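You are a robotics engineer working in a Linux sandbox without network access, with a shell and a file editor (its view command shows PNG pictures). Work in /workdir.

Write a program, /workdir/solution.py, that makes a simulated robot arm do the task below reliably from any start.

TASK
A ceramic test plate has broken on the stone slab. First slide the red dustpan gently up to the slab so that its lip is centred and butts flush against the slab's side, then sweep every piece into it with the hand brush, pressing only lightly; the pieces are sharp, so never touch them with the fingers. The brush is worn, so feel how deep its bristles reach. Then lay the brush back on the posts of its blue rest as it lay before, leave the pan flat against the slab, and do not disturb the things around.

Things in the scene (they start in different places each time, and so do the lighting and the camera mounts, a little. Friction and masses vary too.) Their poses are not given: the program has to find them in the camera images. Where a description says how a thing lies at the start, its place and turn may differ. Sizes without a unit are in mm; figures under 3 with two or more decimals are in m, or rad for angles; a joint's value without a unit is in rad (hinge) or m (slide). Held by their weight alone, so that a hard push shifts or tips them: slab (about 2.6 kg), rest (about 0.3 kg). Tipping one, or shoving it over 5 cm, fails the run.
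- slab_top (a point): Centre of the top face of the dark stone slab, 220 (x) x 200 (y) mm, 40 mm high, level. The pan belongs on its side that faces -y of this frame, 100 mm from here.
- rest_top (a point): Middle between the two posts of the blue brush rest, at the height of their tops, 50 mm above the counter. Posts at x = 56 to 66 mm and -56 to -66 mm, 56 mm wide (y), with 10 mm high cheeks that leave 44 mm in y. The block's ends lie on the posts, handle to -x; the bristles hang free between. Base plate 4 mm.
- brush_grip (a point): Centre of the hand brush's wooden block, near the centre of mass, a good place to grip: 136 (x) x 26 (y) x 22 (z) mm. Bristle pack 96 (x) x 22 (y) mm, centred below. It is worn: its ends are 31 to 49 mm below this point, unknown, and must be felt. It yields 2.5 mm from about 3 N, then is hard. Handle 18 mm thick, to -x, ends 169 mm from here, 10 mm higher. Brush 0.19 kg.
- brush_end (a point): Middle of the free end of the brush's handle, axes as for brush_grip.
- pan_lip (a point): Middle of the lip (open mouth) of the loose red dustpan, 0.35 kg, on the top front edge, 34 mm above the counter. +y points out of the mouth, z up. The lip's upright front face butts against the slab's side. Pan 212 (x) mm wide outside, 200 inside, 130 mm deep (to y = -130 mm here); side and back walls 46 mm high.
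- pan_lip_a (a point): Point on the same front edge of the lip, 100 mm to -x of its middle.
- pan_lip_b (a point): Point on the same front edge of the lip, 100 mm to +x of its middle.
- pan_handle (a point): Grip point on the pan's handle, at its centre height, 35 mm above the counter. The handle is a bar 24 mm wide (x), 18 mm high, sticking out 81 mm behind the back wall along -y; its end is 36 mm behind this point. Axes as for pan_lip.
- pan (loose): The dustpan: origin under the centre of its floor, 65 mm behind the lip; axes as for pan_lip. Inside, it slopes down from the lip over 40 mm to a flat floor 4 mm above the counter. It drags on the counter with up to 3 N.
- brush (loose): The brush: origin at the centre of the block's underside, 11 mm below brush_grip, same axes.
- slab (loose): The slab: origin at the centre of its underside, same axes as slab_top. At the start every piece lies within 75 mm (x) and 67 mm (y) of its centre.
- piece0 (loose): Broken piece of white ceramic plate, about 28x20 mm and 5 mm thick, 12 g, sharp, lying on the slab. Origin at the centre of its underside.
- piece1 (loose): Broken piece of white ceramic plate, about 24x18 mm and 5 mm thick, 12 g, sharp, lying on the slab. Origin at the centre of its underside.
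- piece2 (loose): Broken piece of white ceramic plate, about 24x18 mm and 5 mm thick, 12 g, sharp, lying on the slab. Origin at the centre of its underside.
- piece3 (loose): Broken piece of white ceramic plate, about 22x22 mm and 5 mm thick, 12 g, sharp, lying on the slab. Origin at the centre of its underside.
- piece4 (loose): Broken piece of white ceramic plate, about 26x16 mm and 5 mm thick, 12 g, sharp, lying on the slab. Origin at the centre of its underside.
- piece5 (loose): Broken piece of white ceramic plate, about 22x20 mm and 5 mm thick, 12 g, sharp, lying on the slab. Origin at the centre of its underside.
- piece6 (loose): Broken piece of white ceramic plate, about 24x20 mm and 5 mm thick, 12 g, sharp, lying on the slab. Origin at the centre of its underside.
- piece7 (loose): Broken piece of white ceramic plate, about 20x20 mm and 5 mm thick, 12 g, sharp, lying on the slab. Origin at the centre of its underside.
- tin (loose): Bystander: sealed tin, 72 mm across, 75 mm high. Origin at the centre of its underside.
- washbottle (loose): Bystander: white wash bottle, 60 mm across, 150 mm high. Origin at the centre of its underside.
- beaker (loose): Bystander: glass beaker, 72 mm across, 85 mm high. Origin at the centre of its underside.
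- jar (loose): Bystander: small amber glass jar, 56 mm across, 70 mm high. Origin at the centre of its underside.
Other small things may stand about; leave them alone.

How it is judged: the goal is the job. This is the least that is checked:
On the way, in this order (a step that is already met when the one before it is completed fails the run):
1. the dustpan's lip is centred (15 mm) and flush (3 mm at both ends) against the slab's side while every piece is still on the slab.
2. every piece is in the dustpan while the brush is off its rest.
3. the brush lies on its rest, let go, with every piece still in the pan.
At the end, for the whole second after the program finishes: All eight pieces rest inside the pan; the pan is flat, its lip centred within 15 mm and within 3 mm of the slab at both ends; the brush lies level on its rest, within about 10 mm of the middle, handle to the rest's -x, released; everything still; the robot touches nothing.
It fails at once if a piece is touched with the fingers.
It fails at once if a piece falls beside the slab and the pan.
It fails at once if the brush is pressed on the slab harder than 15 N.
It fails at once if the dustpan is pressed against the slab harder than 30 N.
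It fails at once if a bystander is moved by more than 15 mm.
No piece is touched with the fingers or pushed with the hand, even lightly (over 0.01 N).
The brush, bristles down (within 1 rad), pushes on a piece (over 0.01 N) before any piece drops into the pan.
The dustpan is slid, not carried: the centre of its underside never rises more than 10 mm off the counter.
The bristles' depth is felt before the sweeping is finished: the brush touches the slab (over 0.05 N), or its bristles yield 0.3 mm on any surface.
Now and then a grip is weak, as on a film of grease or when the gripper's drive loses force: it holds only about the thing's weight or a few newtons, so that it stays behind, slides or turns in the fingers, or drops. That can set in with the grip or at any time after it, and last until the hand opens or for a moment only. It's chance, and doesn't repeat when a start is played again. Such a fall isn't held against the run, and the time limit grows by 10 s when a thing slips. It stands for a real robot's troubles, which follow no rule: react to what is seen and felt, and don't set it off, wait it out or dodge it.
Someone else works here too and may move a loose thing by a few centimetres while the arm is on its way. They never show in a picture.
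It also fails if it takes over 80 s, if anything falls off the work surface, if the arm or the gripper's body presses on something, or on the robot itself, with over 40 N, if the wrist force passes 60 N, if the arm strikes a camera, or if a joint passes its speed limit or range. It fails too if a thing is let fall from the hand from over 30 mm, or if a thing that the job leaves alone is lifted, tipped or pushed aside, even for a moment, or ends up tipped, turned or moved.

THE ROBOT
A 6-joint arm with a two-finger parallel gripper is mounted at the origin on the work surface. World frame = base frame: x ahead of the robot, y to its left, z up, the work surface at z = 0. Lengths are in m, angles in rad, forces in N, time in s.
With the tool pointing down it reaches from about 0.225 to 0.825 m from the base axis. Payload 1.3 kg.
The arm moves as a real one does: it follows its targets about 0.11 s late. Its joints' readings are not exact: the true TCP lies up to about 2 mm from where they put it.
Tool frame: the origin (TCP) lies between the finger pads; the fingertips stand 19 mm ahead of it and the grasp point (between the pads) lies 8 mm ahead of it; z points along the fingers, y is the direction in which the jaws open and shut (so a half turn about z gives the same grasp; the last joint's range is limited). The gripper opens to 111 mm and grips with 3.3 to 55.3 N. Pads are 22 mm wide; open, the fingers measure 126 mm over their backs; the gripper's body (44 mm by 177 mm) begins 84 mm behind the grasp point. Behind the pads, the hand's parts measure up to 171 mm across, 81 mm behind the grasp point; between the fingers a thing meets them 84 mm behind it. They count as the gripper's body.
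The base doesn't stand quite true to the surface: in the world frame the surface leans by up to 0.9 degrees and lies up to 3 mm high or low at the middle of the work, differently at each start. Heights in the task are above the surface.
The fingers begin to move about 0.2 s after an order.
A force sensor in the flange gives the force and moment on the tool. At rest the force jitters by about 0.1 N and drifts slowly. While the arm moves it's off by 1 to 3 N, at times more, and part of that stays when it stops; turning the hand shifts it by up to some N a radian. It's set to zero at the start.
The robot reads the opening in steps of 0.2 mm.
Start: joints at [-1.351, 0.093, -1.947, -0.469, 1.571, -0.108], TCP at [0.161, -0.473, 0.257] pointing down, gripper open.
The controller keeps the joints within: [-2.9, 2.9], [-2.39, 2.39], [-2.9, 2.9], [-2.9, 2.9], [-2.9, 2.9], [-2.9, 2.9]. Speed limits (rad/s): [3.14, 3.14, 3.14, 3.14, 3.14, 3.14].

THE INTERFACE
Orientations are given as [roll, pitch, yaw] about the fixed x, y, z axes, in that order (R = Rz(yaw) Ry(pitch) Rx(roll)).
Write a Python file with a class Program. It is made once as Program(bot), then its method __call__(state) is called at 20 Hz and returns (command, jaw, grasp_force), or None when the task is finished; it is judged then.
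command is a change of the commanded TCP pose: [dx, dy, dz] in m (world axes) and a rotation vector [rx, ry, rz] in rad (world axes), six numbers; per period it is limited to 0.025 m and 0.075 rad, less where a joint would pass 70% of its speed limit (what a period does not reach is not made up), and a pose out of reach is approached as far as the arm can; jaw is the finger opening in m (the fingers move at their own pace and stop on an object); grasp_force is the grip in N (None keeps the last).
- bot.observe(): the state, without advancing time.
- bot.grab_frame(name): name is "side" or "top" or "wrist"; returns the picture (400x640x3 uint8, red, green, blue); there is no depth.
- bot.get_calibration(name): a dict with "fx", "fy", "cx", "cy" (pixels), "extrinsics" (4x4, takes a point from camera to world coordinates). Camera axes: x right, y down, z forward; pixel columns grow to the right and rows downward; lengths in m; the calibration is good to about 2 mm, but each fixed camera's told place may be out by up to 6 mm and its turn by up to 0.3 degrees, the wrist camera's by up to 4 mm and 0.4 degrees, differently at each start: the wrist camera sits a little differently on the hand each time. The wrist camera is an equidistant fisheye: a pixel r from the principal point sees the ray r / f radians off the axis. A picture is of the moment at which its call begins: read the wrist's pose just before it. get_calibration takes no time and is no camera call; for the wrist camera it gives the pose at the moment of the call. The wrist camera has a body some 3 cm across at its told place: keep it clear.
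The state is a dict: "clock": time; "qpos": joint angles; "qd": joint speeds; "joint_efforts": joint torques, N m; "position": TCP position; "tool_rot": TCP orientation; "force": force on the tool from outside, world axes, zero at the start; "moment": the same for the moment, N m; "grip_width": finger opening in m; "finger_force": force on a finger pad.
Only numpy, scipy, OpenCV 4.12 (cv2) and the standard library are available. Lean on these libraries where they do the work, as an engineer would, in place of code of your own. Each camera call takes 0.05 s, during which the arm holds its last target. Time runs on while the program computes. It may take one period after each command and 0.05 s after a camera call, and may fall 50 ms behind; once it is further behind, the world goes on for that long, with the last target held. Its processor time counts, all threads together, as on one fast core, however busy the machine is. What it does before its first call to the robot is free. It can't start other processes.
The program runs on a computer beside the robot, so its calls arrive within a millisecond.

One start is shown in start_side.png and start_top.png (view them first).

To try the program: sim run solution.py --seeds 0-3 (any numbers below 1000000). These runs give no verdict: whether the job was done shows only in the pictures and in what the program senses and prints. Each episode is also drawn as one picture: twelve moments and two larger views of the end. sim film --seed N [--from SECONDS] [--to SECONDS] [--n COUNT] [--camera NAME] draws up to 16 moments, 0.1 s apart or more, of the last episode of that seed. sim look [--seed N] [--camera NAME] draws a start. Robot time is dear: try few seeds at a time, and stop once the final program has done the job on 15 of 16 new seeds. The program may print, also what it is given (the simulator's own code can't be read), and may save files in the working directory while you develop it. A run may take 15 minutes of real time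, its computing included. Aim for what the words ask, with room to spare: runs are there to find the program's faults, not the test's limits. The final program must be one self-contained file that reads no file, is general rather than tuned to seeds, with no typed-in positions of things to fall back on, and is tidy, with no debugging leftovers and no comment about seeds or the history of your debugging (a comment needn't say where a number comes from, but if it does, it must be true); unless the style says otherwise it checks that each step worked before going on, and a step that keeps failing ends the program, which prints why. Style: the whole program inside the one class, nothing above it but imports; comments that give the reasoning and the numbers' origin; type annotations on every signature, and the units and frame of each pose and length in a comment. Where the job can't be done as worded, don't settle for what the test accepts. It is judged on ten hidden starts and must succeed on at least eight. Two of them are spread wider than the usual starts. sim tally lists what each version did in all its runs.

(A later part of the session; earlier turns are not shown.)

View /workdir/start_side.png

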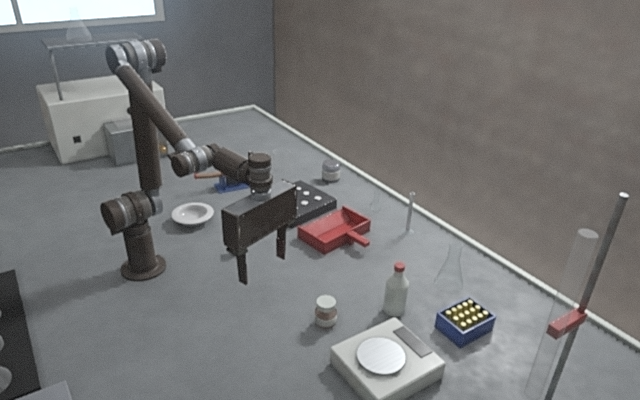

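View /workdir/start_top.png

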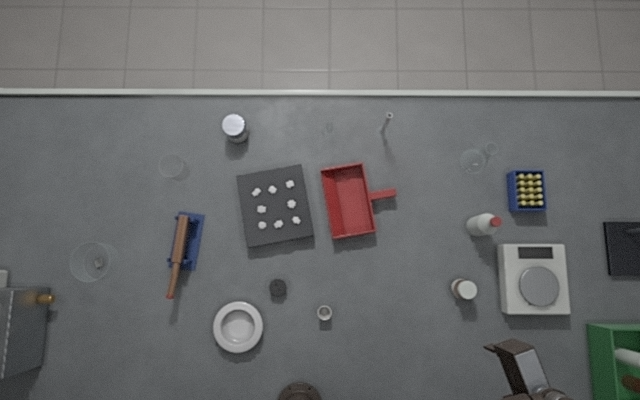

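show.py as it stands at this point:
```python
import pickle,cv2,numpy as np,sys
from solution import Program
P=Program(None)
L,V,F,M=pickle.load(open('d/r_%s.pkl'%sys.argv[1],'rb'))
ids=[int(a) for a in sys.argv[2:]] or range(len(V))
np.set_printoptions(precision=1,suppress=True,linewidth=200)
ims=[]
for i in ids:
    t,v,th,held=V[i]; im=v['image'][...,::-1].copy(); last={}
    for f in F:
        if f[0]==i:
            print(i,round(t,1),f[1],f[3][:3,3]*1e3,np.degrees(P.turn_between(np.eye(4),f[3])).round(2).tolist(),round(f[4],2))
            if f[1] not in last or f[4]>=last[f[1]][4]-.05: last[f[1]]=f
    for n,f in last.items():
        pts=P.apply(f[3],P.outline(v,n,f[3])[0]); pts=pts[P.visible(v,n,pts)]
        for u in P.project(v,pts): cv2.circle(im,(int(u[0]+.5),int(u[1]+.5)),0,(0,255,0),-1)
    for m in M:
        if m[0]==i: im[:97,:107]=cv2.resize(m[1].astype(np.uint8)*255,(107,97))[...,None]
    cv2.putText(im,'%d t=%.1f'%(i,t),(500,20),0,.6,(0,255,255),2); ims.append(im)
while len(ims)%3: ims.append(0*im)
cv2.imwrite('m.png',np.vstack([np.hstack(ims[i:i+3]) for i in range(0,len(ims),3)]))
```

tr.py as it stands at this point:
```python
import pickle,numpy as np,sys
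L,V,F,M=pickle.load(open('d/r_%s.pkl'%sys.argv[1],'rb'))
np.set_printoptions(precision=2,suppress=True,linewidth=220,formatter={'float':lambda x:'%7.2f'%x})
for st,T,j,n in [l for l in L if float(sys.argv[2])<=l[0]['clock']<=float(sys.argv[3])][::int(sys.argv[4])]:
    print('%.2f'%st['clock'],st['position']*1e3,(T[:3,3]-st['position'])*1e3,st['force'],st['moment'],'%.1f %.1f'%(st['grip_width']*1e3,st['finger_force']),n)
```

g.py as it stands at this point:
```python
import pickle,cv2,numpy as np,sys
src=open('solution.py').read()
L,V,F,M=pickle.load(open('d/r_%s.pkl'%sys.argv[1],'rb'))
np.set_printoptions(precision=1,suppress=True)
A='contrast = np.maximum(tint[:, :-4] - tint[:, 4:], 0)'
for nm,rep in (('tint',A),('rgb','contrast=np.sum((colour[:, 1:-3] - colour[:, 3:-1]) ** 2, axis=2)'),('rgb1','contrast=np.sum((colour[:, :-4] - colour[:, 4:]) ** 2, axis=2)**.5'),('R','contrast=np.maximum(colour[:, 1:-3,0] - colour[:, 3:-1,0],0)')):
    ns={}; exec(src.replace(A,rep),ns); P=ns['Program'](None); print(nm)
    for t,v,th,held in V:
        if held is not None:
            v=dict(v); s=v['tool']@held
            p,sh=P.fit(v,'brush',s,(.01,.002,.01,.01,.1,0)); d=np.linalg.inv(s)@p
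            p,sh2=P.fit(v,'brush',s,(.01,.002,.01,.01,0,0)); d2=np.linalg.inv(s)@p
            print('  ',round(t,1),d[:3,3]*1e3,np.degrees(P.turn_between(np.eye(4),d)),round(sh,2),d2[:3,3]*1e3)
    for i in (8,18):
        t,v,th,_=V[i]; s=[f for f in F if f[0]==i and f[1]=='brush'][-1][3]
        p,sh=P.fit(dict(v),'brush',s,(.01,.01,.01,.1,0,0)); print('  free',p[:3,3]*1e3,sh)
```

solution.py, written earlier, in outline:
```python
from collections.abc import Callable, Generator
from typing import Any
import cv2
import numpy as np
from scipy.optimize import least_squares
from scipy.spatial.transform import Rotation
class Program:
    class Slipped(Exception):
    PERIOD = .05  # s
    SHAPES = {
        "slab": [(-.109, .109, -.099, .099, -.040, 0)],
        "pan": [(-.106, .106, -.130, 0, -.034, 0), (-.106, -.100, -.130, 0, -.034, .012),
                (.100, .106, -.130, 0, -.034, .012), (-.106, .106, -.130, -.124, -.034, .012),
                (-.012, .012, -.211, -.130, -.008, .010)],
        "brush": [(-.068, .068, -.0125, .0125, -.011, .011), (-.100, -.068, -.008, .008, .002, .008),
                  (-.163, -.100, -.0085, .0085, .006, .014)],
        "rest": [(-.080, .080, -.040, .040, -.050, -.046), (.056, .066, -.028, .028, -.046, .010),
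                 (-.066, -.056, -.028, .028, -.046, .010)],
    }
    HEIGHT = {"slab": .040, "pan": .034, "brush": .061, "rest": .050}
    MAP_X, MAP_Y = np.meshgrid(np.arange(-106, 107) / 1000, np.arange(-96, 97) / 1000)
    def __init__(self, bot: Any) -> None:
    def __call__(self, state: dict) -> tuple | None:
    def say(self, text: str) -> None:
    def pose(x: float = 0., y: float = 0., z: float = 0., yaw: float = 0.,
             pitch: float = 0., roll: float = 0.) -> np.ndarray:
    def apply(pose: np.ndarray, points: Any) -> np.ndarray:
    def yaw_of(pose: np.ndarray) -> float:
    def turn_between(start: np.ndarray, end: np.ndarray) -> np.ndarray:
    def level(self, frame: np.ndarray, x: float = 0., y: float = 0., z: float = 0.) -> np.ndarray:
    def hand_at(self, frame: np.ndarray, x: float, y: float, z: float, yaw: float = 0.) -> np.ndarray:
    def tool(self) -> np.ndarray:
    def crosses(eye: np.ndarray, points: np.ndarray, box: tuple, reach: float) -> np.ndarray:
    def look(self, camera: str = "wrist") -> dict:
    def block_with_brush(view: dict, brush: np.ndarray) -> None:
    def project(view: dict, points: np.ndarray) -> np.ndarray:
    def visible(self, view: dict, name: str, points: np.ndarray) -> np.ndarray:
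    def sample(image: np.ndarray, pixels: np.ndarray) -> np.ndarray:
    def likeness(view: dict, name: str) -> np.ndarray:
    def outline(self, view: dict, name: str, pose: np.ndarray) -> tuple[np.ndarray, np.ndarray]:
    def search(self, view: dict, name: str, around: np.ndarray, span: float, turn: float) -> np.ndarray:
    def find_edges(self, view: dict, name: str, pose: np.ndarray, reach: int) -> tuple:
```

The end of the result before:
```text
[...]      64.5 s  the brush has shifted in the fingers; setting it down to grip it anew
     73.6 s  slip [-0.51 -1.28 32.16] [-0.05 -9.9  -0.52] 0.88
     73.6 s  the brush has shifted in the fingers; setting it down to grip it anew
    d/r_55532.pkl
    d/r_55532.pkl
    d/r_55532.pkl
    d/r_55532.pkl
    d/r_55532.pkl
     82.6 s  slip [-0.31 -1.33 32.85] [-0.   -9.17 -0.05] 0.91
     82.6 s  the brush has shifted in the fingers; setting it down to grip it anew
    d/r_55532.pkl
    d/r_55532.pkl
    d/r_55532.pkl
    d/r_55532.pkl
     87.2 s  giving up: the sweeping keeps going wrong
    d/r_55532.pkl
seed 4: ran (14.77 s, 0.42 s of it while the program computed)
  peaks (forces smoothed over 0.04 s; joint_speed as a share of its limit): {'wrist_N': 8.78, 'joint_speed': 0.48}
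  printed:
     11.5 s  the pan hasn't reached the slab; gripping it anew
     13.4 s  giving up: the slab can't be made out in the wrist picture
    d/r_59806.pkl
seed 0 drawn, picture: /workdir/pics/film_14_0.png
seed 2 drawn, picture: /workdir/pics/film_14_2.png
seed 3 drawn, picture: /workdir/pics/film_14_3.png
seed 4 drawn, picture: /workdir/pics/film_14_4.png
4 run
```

```bash
cd /workdir; python3 show.py 71013 6 11 12 13 14 15 16 17 18 >o1; cp m.png m1.png; python3 show.py 55532 6 7 8 9 10 17 18 19 20 21 22 23 >o2; cp m.png m2.png; python3 show.py 59806 >o3; cat o2 o3; python3 tr.py 59806 5.5 11.6 3
```

View /workdir/m1.png

View /workdir/m2.png

View /workdir/m.png

```text
6 14.8 slab [606.5 187.2  42.6] [0.0, 0.0, 1.77] 0.98
6 14.8 pan [610.7  88.5  36.6] [0.0, 0.0, 1.51] 0.97
7 16.4 brush [566.6 375.7  59.5] [0.0, 0.0, 2.27] 0.99
7 16.4 rest [573.1 375.7  49.6] [0.0, 0.0, 0.25] 0.93
8 17.9 brush [566.7 375.6  60.6] [0.0, 0.0, 2.23] 0.99
9 18.5 brush [566.7 375.3  60.6] [0.0, 0.0, 2.22] 0.92
10 19.6 brush [565.3 375.1 114. ] [0.01, -4.2, 2.64] 0.96
17 38.1 brush [575.1 371.6 105.3] [-0.46, -4.6, 0.49] 0.96
17 38.1 rest [573.1 375.7  49.6] [0.0, 0.0, 0.31] 1.0
18 42.1 brush [570.6 378.   78.1] [0.0, 0.0, -0.38] 0.85
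18 42.1 rest [573.1 375.8  49.9] [0.0, 0.0, 0.2] 0.91
19 42.6 brush [570.8 377.9  76.7] [0.0, 0.0, -0.24] 0.81
19 42.6 brush [570.8 377.9  76.7] [0.0, 0.0, -0.24] 0.81
19 42.6 rest [573.  375.7  49.2] [0.0, 0.0, 0.24] 0.91
20 44.1 brush [568.6 379.5  60.2] [0.0, 0.0, 0.61] 0.52
20 44.1 brush [568.6 379.6  60.2] [0.0, 0.0, 1.91] 0.62
21 45.4 brush [570.4 382.3  60.2] [0.0, 0.0, 2.8] 0.66
21 45.4 brush [570.4 382.3  60.2] [0.0, 0.0, 2.77] 0.66
22 46.4 brush [569.1 382.2 130.9] [0.16, -12.1, 2.02] 0.91
23 51.7 brush [571.1 382.2  65.5] [0.0, 0.0, 1.49] 0.68
23 51.7 brush [571.1 382.2  65.5] [0.0, 0.0, 1.49] 0.68
23 51.7 rest [573.1 375.6  49.5] [0.0, 0.0, 0.18] 0.95
0 0.0 slab [576.9  -9.3  40. ] [0.0, 0.0, -9.74] 0.96
0 0.0 pan [ 565.1 -185.2   34. ] [0.0, 0.0, -19.39] 0.99
0 0.0 brush [563.9 405.7  61. ] [0.0, 0.0, -0.38] 0.91
1 2.8 slab [576.6 -11.3  41.1] [0.0, 0.0, -9.61] 1.0
1 2.8 pan [ 564.4 -186.8   35.1] [0.0, 0.0, -18.71] 1.0
2 4.3 pan [ 565.2 -186.6   35.1] [0.0, 0.0, -18.96] 0.85
3 5.7 pan [ 565.2 -186.8   35.1] [0.0, 0.0, -18.96] 0.89
4 6.5 pan [ 564.5 -186.6   35.1] [0.0, 0.0, -18.79] 0.91
5 8.1 pan [ 558.9 -118.3   34.5] [-0.03, 0.13, -9.77] 0.91
6 13.3 slab [577.9   0.2  41.1] [0.0, 0.0, -9.95] 0.56
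6 13.3 slab [577.9   0.3  41.2] [0.0, 0.0, -9.92] 0.55
7 13.4 slab [577.9   0.   41.3] [0.0, 0.0, -9.97] 0.59
7 13.4 slab [577.9   0.2  41.3] [0.0, 0.0, -9.93] 0.59
8 13.4 slab [577.8   0.1  41.3] [0.0, 0.0, -9.89] 0.56
8 13.4 slab [577.9   0.3  41.3] [0.0, 0.0, -9.86] 0.59
5.52 [ 508.04 -353.13   44.10] [   0.34    1.06   -0.01] [  -0.11    2.47   -0.14] [   0.08    0.02   -0.01] 80.0 0.0 dock_pan/grip_pan/close_in/reach/wait
5.67 [ 508.29 -353.35   44.13] [   0.09    1.29   -0.04] [  -0.36    2.35    0.14] [   0.06    0.01    0.00] 80.0 0.0 dock_pan/grip_pan/wait
5.87 [ 508.30 -353.33   44.12] [   0.08    1.27   -0.03] [  -0.25    2.36   -0.10] [   0.08    0.03   -0.00] 80.0 0.0 dock_pan/grip_pan/set_jaw/wait
6.02 [ 508.31 -353.35   44.14] [   0.07    1.29   -0.06] [  -0.26    2.49    0.23] [   0.09    0.02   -0.02] 80.0 0.0 dock_pan/grip_pan/set_jaw/wait
6.17 [ 508.29 -353.33   44.14] [   0.09    1.27   -0.05] [  -0.41    2.64   -0.03] [   0.07    0.01   -0.01] 62.8 0.0 dock_pan/grip_pan/set_jaw/wait
6.32 [ 508.31 -353.35   44.15] [   0.07    1.29   -0.06] [  -0.39    2.37    0.11] [   0.09    0.01   -0.00] 39.2 0.0 dock_pan/grip_pan/set_jaw/wait
6.47 [ 508.26 -353.33   44.13] [   0.13    1.29   -0.09] [  -0.44    2.52    0.46] [   0.16    0.14   -0.02] 23.8 20.0 dock_pan/slide_pan
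6.67 [ 508.27 -353.34   44.14] [   0.61    2.74   -0.20] [  -0.24    2.40    0.53] [   0.15    0.15   -0.03] 23.8 20.0 dock_pan/slide_pan
6.82 [ 508.19 -352.99   44.10] [   2.40    7.45   -0.24] [  -0.30    1.41    1.18] [  -0.01    0.14   -0.07] 23.8 20.0 dock_pan/slide_pan
6.97 [ 510.17 -348.92   44.05] [   3.47   12.38    0.26] [  -0.27    0.21    4.91] [  -0.07    0.31   -0.02] 23.8 20.0 dock_pan/slide_pan
7.12 [ 513.96 -341.16   43.93] [   3.66   16.39    1.56] [  -0.62   -0.73    8.07] [  -0.16    0.39    0.00] 23.8 20.0 dock_pan/slide_pan
7.27 [ 517.84 -328.80   43.87] [   4.02   16.56    2.82] [  -0.65    0.09    7.67] [  -0.14    0.27   -0.02] 23.8 20.0 dock_pan/slide_pan
7.42 [ 521.79 -315.41   43.85] [   3.81   14.21    3.24] [  -0.65    0.35    5.27] [  -0.19    0.12   -0.02] 23.8 20.0 dock_pan/slide_pan
7.57 [ 525.45 -304.05   43.75] [   2.77   10.60    3.34] [  -0.66   -0.12    5.75] [  -0.21    0.04   -0.01] 23.8 20.0 dock_pan/slide_pan
7.72 [ 528.10 -296.21   43.71] [   1.39    6.49    3.37] [  -0.51    0.01    5.54] [  -0.19    0.04   -0.02] 23.8 20.0 dock_pan/slide_pan
7.87 [ 529.37 -292.48   43.70] [   0.34    3.41    3.39] [   0.10    0.10    5.34] [  -0.20    0.02   -0.02] 23.8 20.0 dock_pan/slide_pan
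8.02 [ 529.56 -291.84   43.70] [   0.14    2.77    3.39] [  -0.38   -0.04    5.09] [  -0.18    0.04   -0.03] 23.8 20.0 dock_pan/slide_pan/wait
8.22 [ 529.56 -291.82   43.69] [   0.37    4.08    3.39] [  -0.22    0.12    5.00] [  -0.23   -0.01   -0.04] 23.8 20.0 dock_pan/slide_pan/feel/nudge
8.37 [ 529.75 -290.70   43.66] [   0.41    4.29    3.43] [  -0.39    0.18    5.10] [  -0.21    0.02   -0.03] 23.8 20.0 dock_pan/slide_pan/feel/nudge
8.52 [ 529.93 -289.31   43.69] [   0.45    4.23    3.40] [  -0.91   -0.05    5.01] [  -0.22    0.04   -0.01] 23.8 20.0 dock_pan/slide_pan/feel/nudge
8.67 [ 530.11 -287.95   43.64] [   0.50    4.20    3.45] [  -0.39   -0.36    5.15] [  -0.23    0.04   -0.01] 23.8 20.0 dock_pan/slide_pan/feel/nudge
8.82 [ 530.35 -286.65   43.68] [   0.48    4.24    3.41] [  -0.63   -0.50    5.01] [  -0.23    0.05   -0.01] 23.8 20.0 dock_pan/slide_pan/feel/nudge
8.97 [ 530.58 -285.29   43.67] [   0.48    4.20    3.41] [  -0.24   -0.55    5.22] [  -0.24    0.03   -0.01] 23.8 20.0 dock_pan/slide_pan/feel/nudge
9.12 [ 530.80 -283.95   43.66] [   0.48    4.20    3.42] [  -0.52   -0.74    5.53] [  -0.21    0.04   -0.00] 23.8 20.0 dock_pan/slide_pan/feel/nudge
9.27 [ 530.94 -282.93   43.64] [   0.57    4.51    3.44] [   0.40   -1.52    3.95] [  -0.43   -0.15    0.01] 23.8 20.0 dock_pan/slide_pan/feel/nudge
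9.42 [ 529.86 -282.12   43.71] [   1.88    5.03    3.38] [  -0.16   -2.77    0.74] [  -0.70   -0.34   -0.00] 23.8 20.0 dock_pan/slide_pan/feel/nudge
9.57 [ 528.97 -280.72   43.96] [   2.99    4.96    3.13] [  -1.05   -3.86   -0.60] [  -0.89   -0.25   -0.11] 23.8 20.0 dock_pan/slide_pan/feel/nudge
9.72 [ 528.99 -279.41   44.15] [   3.19    4.98    2.93] [  -0.88   -3.72   -0.91] [  -0.93   -0.26   -0.13] 23.8 20.0 dock_pan/slide_pan/feel/nudge
9.87 [ 529.14 -277.96   44.11] [   3.27    4.87    2.98] [  -0.84   -4.03   -0.78] [  -0.92   -0.29   -0.13] 23.8 20.0 dock_pan/slide_pan/feel/nudge
10.02 [ 529.20 -276.61   44.01] [   3.43    4.84    3.08] [  -0.96   -3.91   -1.17] [  -0.93   -0.25   -0.13] 23.8 20.0 dock_pan/slide_pan/feel/nudge
10.17 [ 529.33 -275.25   43.96] [   3.53    4.82    3.13] [  -1.09   -3.77   -0.83] [  -0.94   -0.30   -0.12] 23.8 20.0 dock_pan/slide_pan/feel/nudge
10.32 [ 529.57 -273.99   44.02] [   3.52    4.88    3.06] [  -1.25   -3.71   -1.07] [  -0.93   -0.24   -0.13] 23.8 20.0 dock_pan/slide_pan/feel/nudge
10.47 [ 529.79 -272.63   43.98] [   3.53    4.86    3.11] [  -1.45   -3.87   -0.73] [  -0.91   -0.26   -0.13] 23.8 20.0 dock_pan/slide_pan/feel/nudge
10.62 [ 530.05 -271.42   43.87] [   2.71    0.65    2.54] [  -1.27   -2.95   -0.95] [  -0.84   -0.27   -0.12] 23.8 20.0 dock_pan/slide_pan/nudge
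10.77 [ 530.14 -271.40   43.89] [   2.07   -2.37    1.71] [  -1.31   -3.29   -1.27] [  -0.85   -0.15   -0.25] 23.8 20.0 dock_pan/slide_pan/nudge
10.92 [ 530.19 -271.46   43.82] [   1.67   -4.31    1.18] [  -0.50   -2.07   -2.03] [  -0.78   -0.16   -0.40] 23.8 20.0 dock_pan/set_jaw/wait
11.07 [ 530.73 -272.14   44.16] [   1.13   -3.64    0.84] [  -0.13    0.07   -2.58] [  -0.49    0.03   -0.31] 23.8 20.0 dock_pan/set_jaw/wait
11.22 [ 534.28 -271.59   46.58] [  -2.43   -4.19   -1.59] [  -0.40    1.58    0.67] [   0.04   -0.00    0.00] 33.7 0.0 dock_pan/set_jaw/wait
11.37 [ 534.28 -272.29   46.74] [  -2.42   -3.48   -1.74] [  -0.93    2.09    0.24] [   0.07    0.02   -0.01] 55.8 0.0 dock_pan/set_jaw/wait
11.52 [ 532.71 -275.34   46.18] [  -0.85   -0.43   -0.80] [  -0.20    2.09   -0.45] [   0.06    0.02    0.01] 59.8 0.0 dock_pan/rise/glide
```

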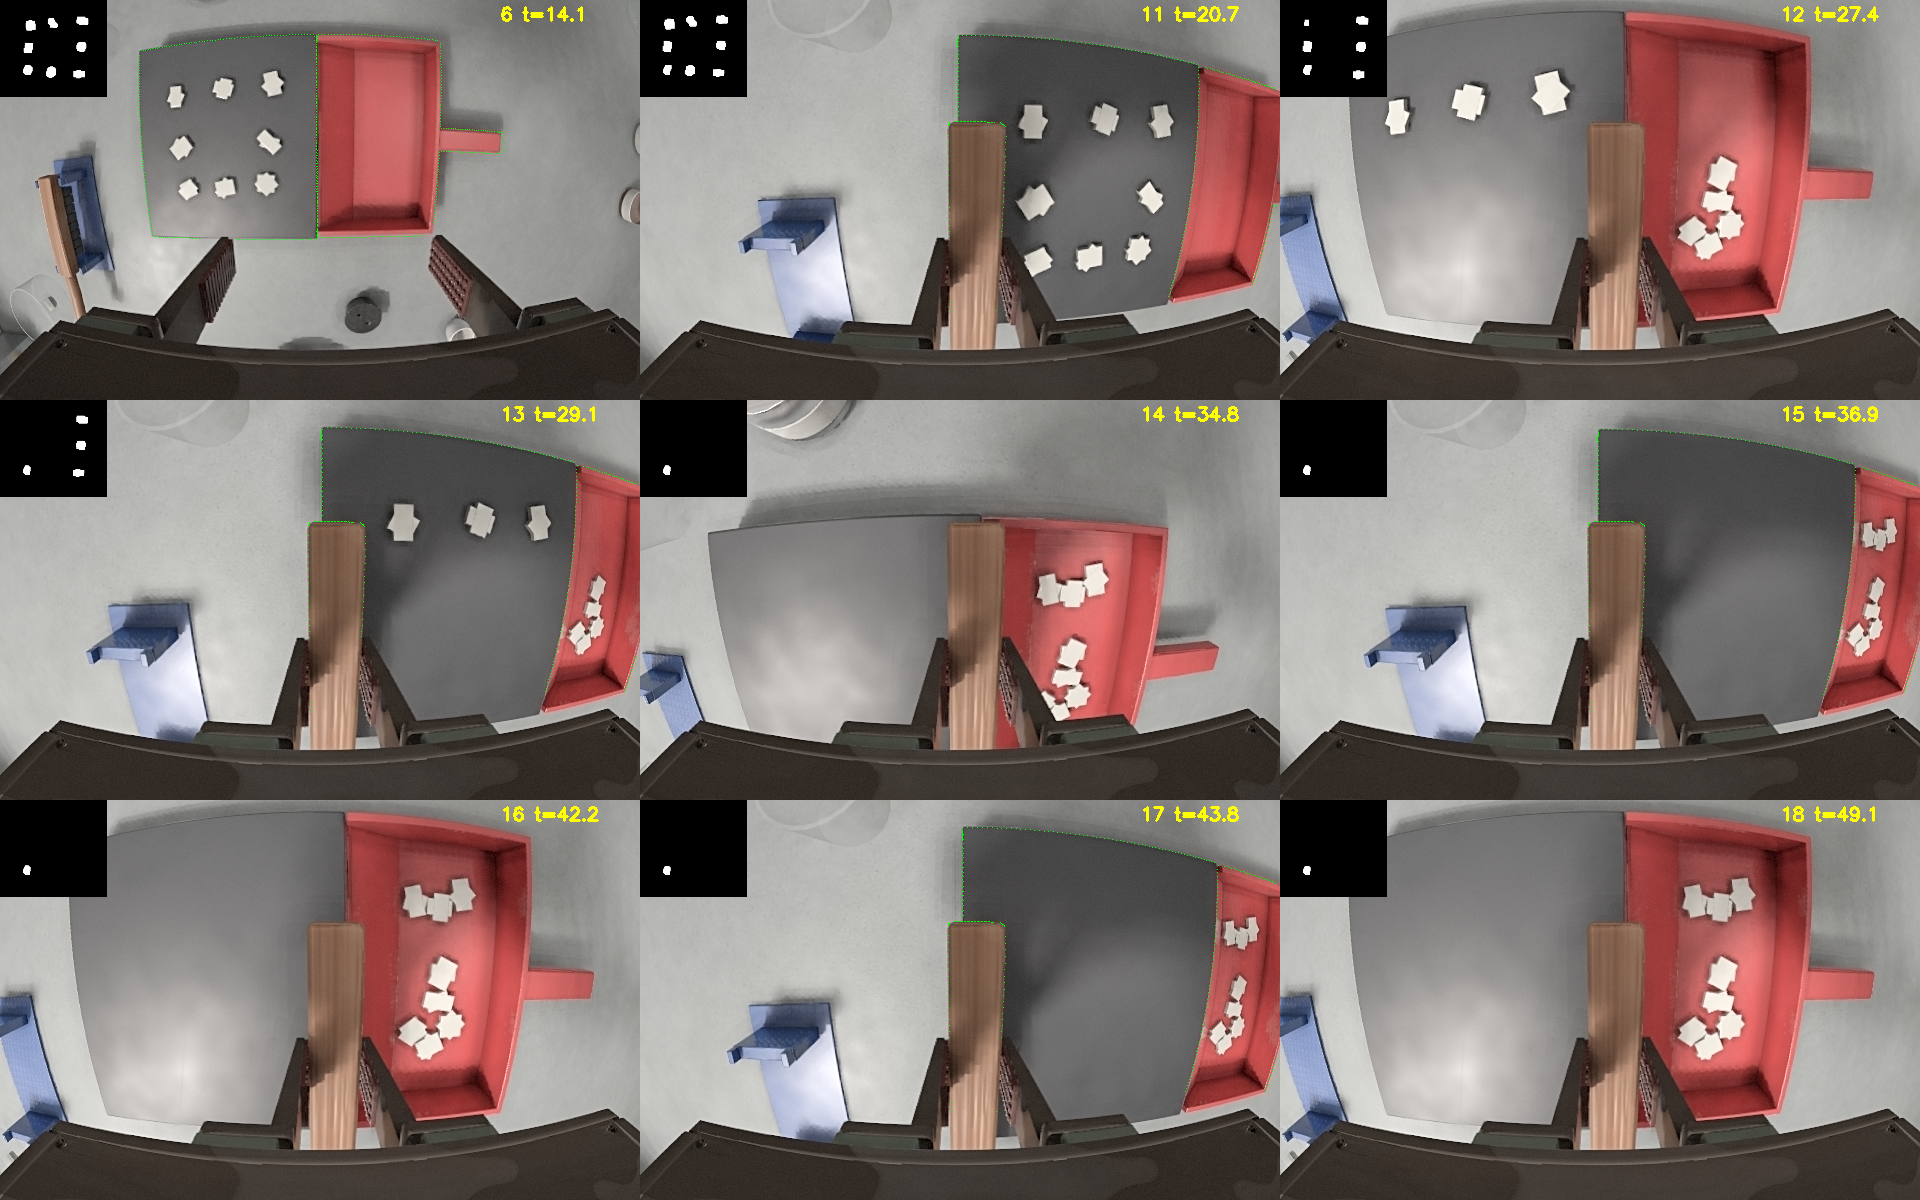

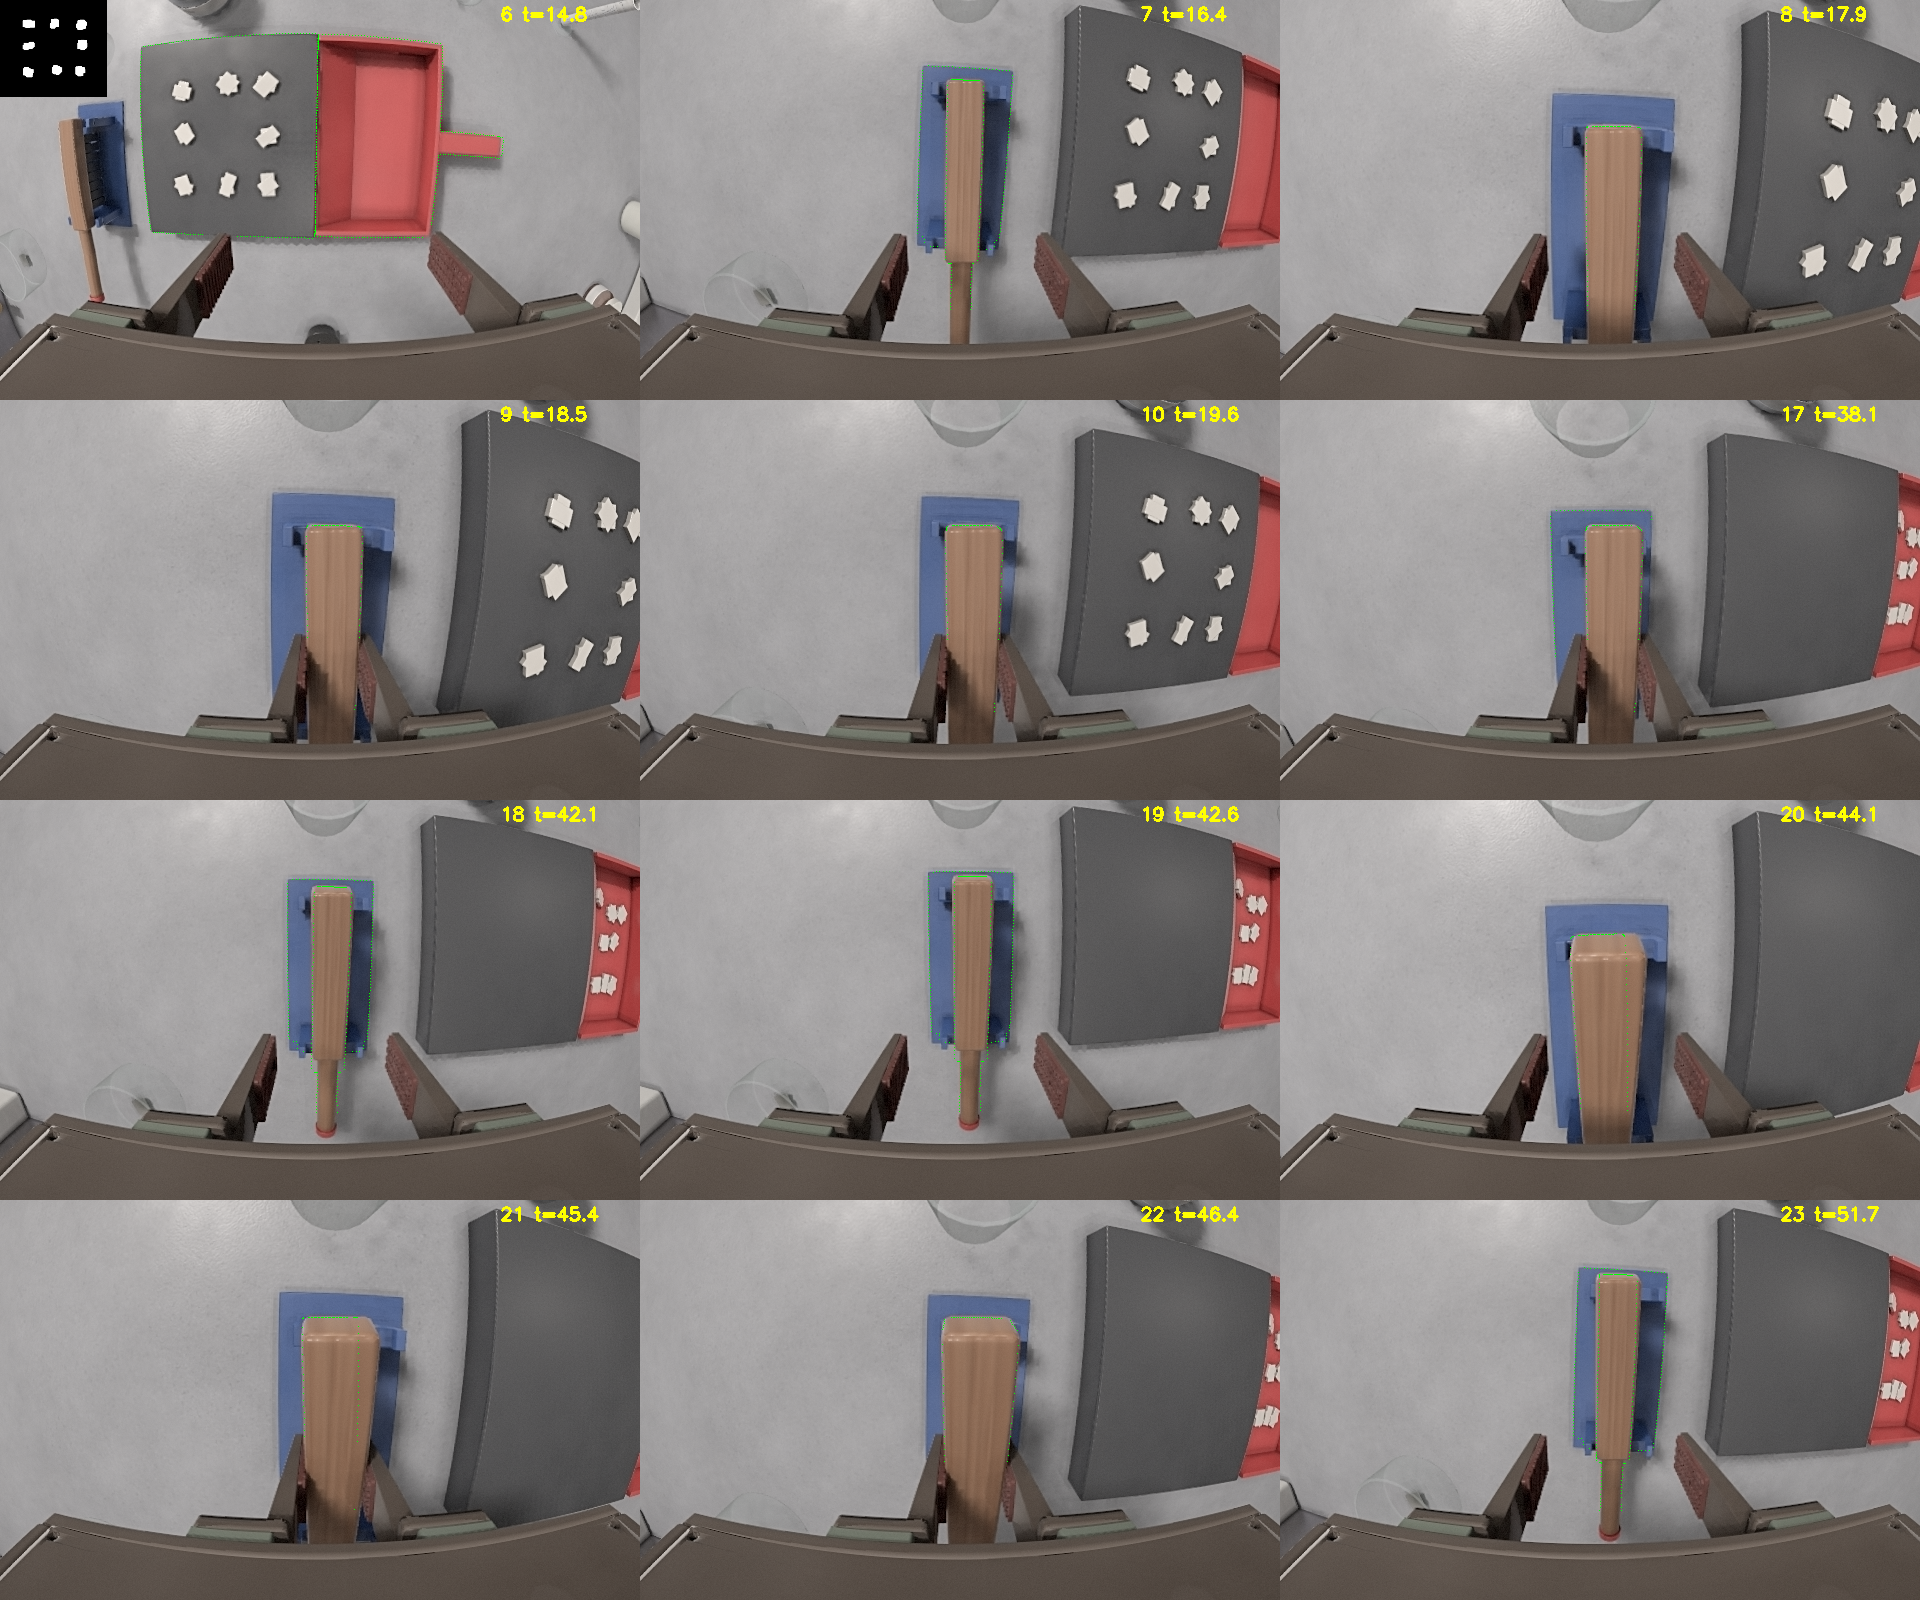

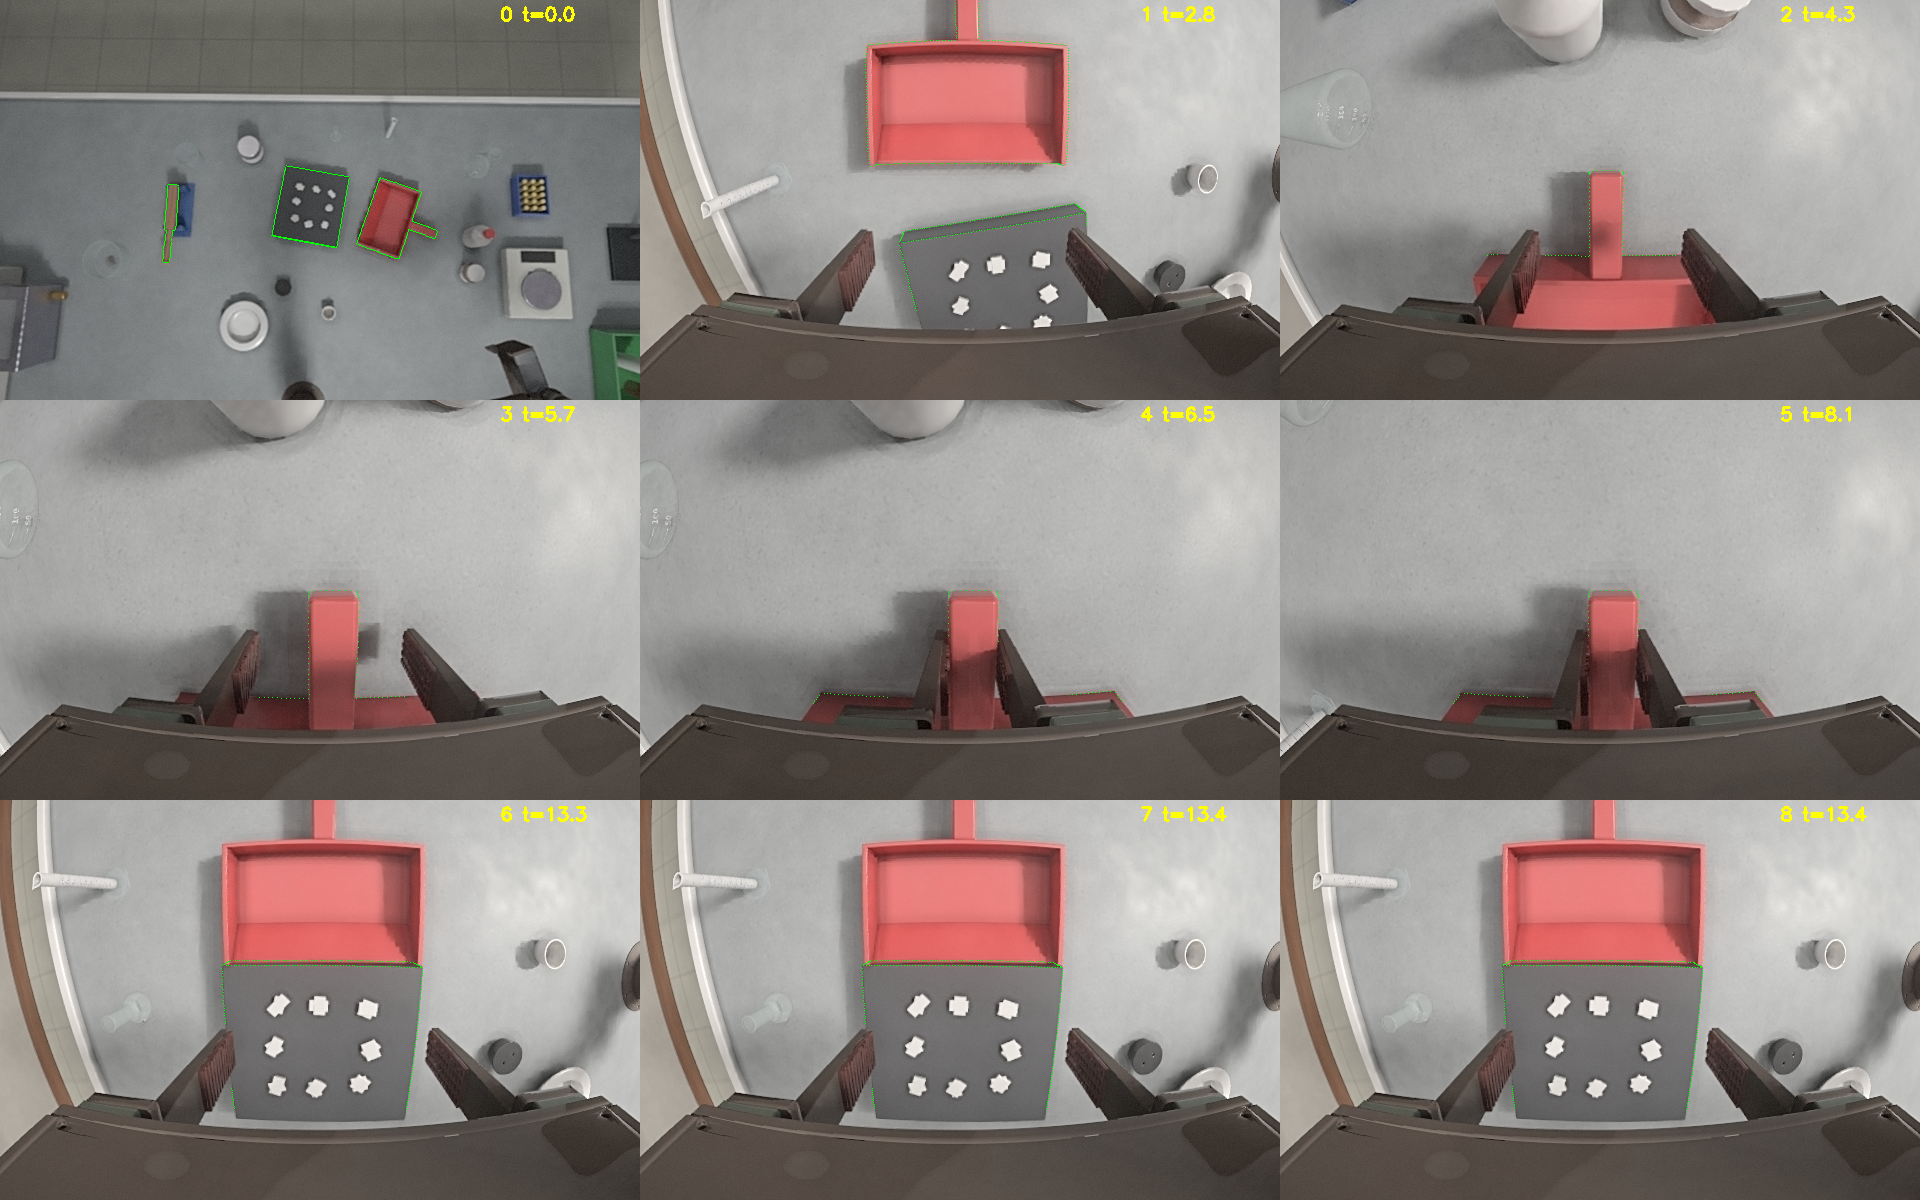

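```bash
cd /workdir; cat > g.py <<'E'
import pickle,cv2,numpy as np,sys
from solution import Program
P=Program(None); out=[]
for f,ids in (('49715',(12,14)),('47024',(11,13)),('55532',(11,13))):
  L,V,F,M=pickle.load(open('d/r_%s.pkl'%f,'rb'))
  i=ids[0]; t,v,th,_=V[i]; r=th['rest']; b=[x for x in F if x[1]=='brush' and x[0]>0][1][3]
  print(f,(np.linalg.inv(r)@b)[:3,3]*1e3)
  for z in (-.046,0.01):
    X,Y=np.meshgrid(np.arange(-.1,.1,.00025),np.arange(-.06,.06,.00025)); G=np.dstack([X,Y,0*X+z])
    im=P.sample(v['image'],P.project(v,P.apply(r,G)))[...,::-1].copy()
    for x in ((-80,80) if z<0 else (-66,-56,56,66)): cv2.line(im,(400+4*x,0),(400+4*x,480),(0,255,0),1)
    for y in ((-40,40) if z<0 else (-28,-22,22,28)): cv2.line(im,(0,240+4*y),(800,240+4*y),(0,255,0),1)
    out.append(im)
cv2.imwrite('m.png',np.vstack([np.hstack(out[i:i+2]) for i in (0,2,4)]))
E
python3 g.py; python3 tr.py 55532 38 41.5 3
```

View /workdir/m.png

```text
49715 [-5.82429098  2.26462704 11.        ]
47024 [-5.89653173  0.95484054 12.11583101]
55532 [-6.41051393 -0.09886793 11.        ]
38.03 [ 572.55  377.15  118.60] [   0.88   -1.28   -0.81] [  -1.52    0.03   -1.74] [   0.02    0.01   -0.00] 25.9 45.0 return_brush/reach/wait
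38.23 [ 574.47  374.34  118.00] [  -1.01    1.55   -0.26] [  -1.63   -0.20   -2.06] [   0.01    0.02    0.00] 25.9 45.0 return_brush/reach/glide
38.38 [ 572.18  378.14  117.63] [   1.29   -2.25   -2.49] [  -1.64    0.43   -2.33] [   0.03    0.02   -0.00] 25.9 45.0 return_brush/reach/glide
38.53 [ 572.90  377.39  115.02] [   0.57   -1.50   -7.80] [  -1.47   -0.45   -1.73] [  -0.01    0.02   -0.00] 25.9 45.0 return_brush/reach/glide
38.68 [ 576.07  377.61  110.02] [  -2.61   -1.72  -14.19] [  -1.36    0.12   -1.34] [   0.02   -0.03    0.00] 25.9 45.0 return_brush/reach/glide
38.83 [ 576.69  377.85  100.56] [   0.00    0.00    0.00] [  -4.47   -0.92    5.81] [  -0.16    0.14   -0.02] 25.9 45.0 return_brush/reach/glide/nudge
38.98 [ 577.88  379.59  100.66] [  -1.19   -1.74   -0.11] [  -1.40    0.25    5.25] [   0.01   -0.45   -0.01] 25.9 45.0 return_brush/reach/wait
39.13 [ 576.14  378.84   98.43] [   0.55   -0.99    0.73] [  -0.58    0.58   -0.63] [   0.07   -0.10   -0.00] 26.1 5.0 return_brush/let_go/feel/nudge
39.28 [ 575.86  379.26   98.77] [   0.83   -1.40   -1.72] [  -0.87    0.74    0.00] [   0.05   -0.04    0.01] 26.1 5.0 return_brush/let_go/feel/nudge
39.43 [ 576.42  378.86   97.95] [   0.27   -1.01   -3.00] [  -1.91   -0.61   -0.23] [  -0.04    0.14   -0.01] 26.1 5.0 return_brush/let_go/feel/nudge
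39.58 [ 577.54  378.89   97.03] [  -0.85   -1.03   -4.18] [  -2.06    0.10    0.98] [  -0.02    0.08    0.00] 26.1 5.0 return_brush/let_go/feel/nudge
39.73 [ 578.19  378.94   95.11] [  -1.50   -1.09   -4.35] [  -2.15    0.17    1.09] [   0.01    0.05    0.01] 26.1 5.0 return_brush/let_go/feel/nudge
39.88 [ 577.44  378.67   91.82] [  -0.74   -0.81   -3.17] [  -2.37    0.32    0.71] [   0.04    0.06   -0.03] 26.1 5.0 return_brush/let_go/feel/nudge
40.03 [ 577.18  378.41   89.23] [  -0.49   -0.56   -2.67] [  -1.84    0.28    1.41] [   0.10    0.02   -0.02] 26.1 5.0 return_brush/let_go/feel/nudge
40.18 [ 576.90  378.24   86.74] [  -0.21   -0.39   -1.59] [  -1.80    0.31    0.67] [   0.10    0.02   -0.02] 26.1 5.0 return_brush/let_go/set_jaw/wait
40.33 [ 577.11  378.33   86.42] [  -0.42   -0.48   -1.26] [  -2.88   -0.66    3.27] [  -0.15    0.28   -0.01] 25.9 20.0 return_brush/let_go/set_jaw/wait
40.48 [ 575.85  377.43   83.39] [   0.84    0.42    1.77] [  -1.67   -0.16   -0.77] [  -0.01    0.05   -0.01] 35.8 0.0 return_brush/let_go/set_jaw/wait
40.63 [ 575.96  377.43   83.38] [   0.73    0.42    1.77] [  -1.77    0.10   -0.07] [   0.01    0.02   -0.00] 56.8 0.0 return_brush/let_go/set_jaw/wait
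40.78 [ 575.99  377.45   83.46] [   0.70    0.41    1.87] [  -1.85    0.25    0.10] [   0.00    0.04    0.00] 59.8 0.0 return_brush/let_go/glide
40.93 [ 575.97  377.56   83.51] [   0.72    0.29    8.99] [  -1.79    0.25    0.14] [   0.02    0.03   -0.00] 60.0 0.0 return_brush/let_go/glide
41.08 [ 572.73  375.73   82.68] [   3.96    2.12   25.34] [  -2.28    0.23   -1.62] [  -0.01    0.04   -0.01] 60.0 0.0 return_brush/let_go/glide
41.23 [ 574.71  376.56  101.53] [   1.98    1.30   17.39] [  -0.99   -0.03    0.75] [   0.02    0.02    0.00] 60.0 0.0 return_brush/let_go/glide
41.38 [ 576.60  377.69  116.95] [  -0.11    0.16    3.50] [  -1.51   -0.08    0.15] [   0.00   -0.01   -0.01] 60.0 0.0 return_brush/inspect_brush/reach/glide
```

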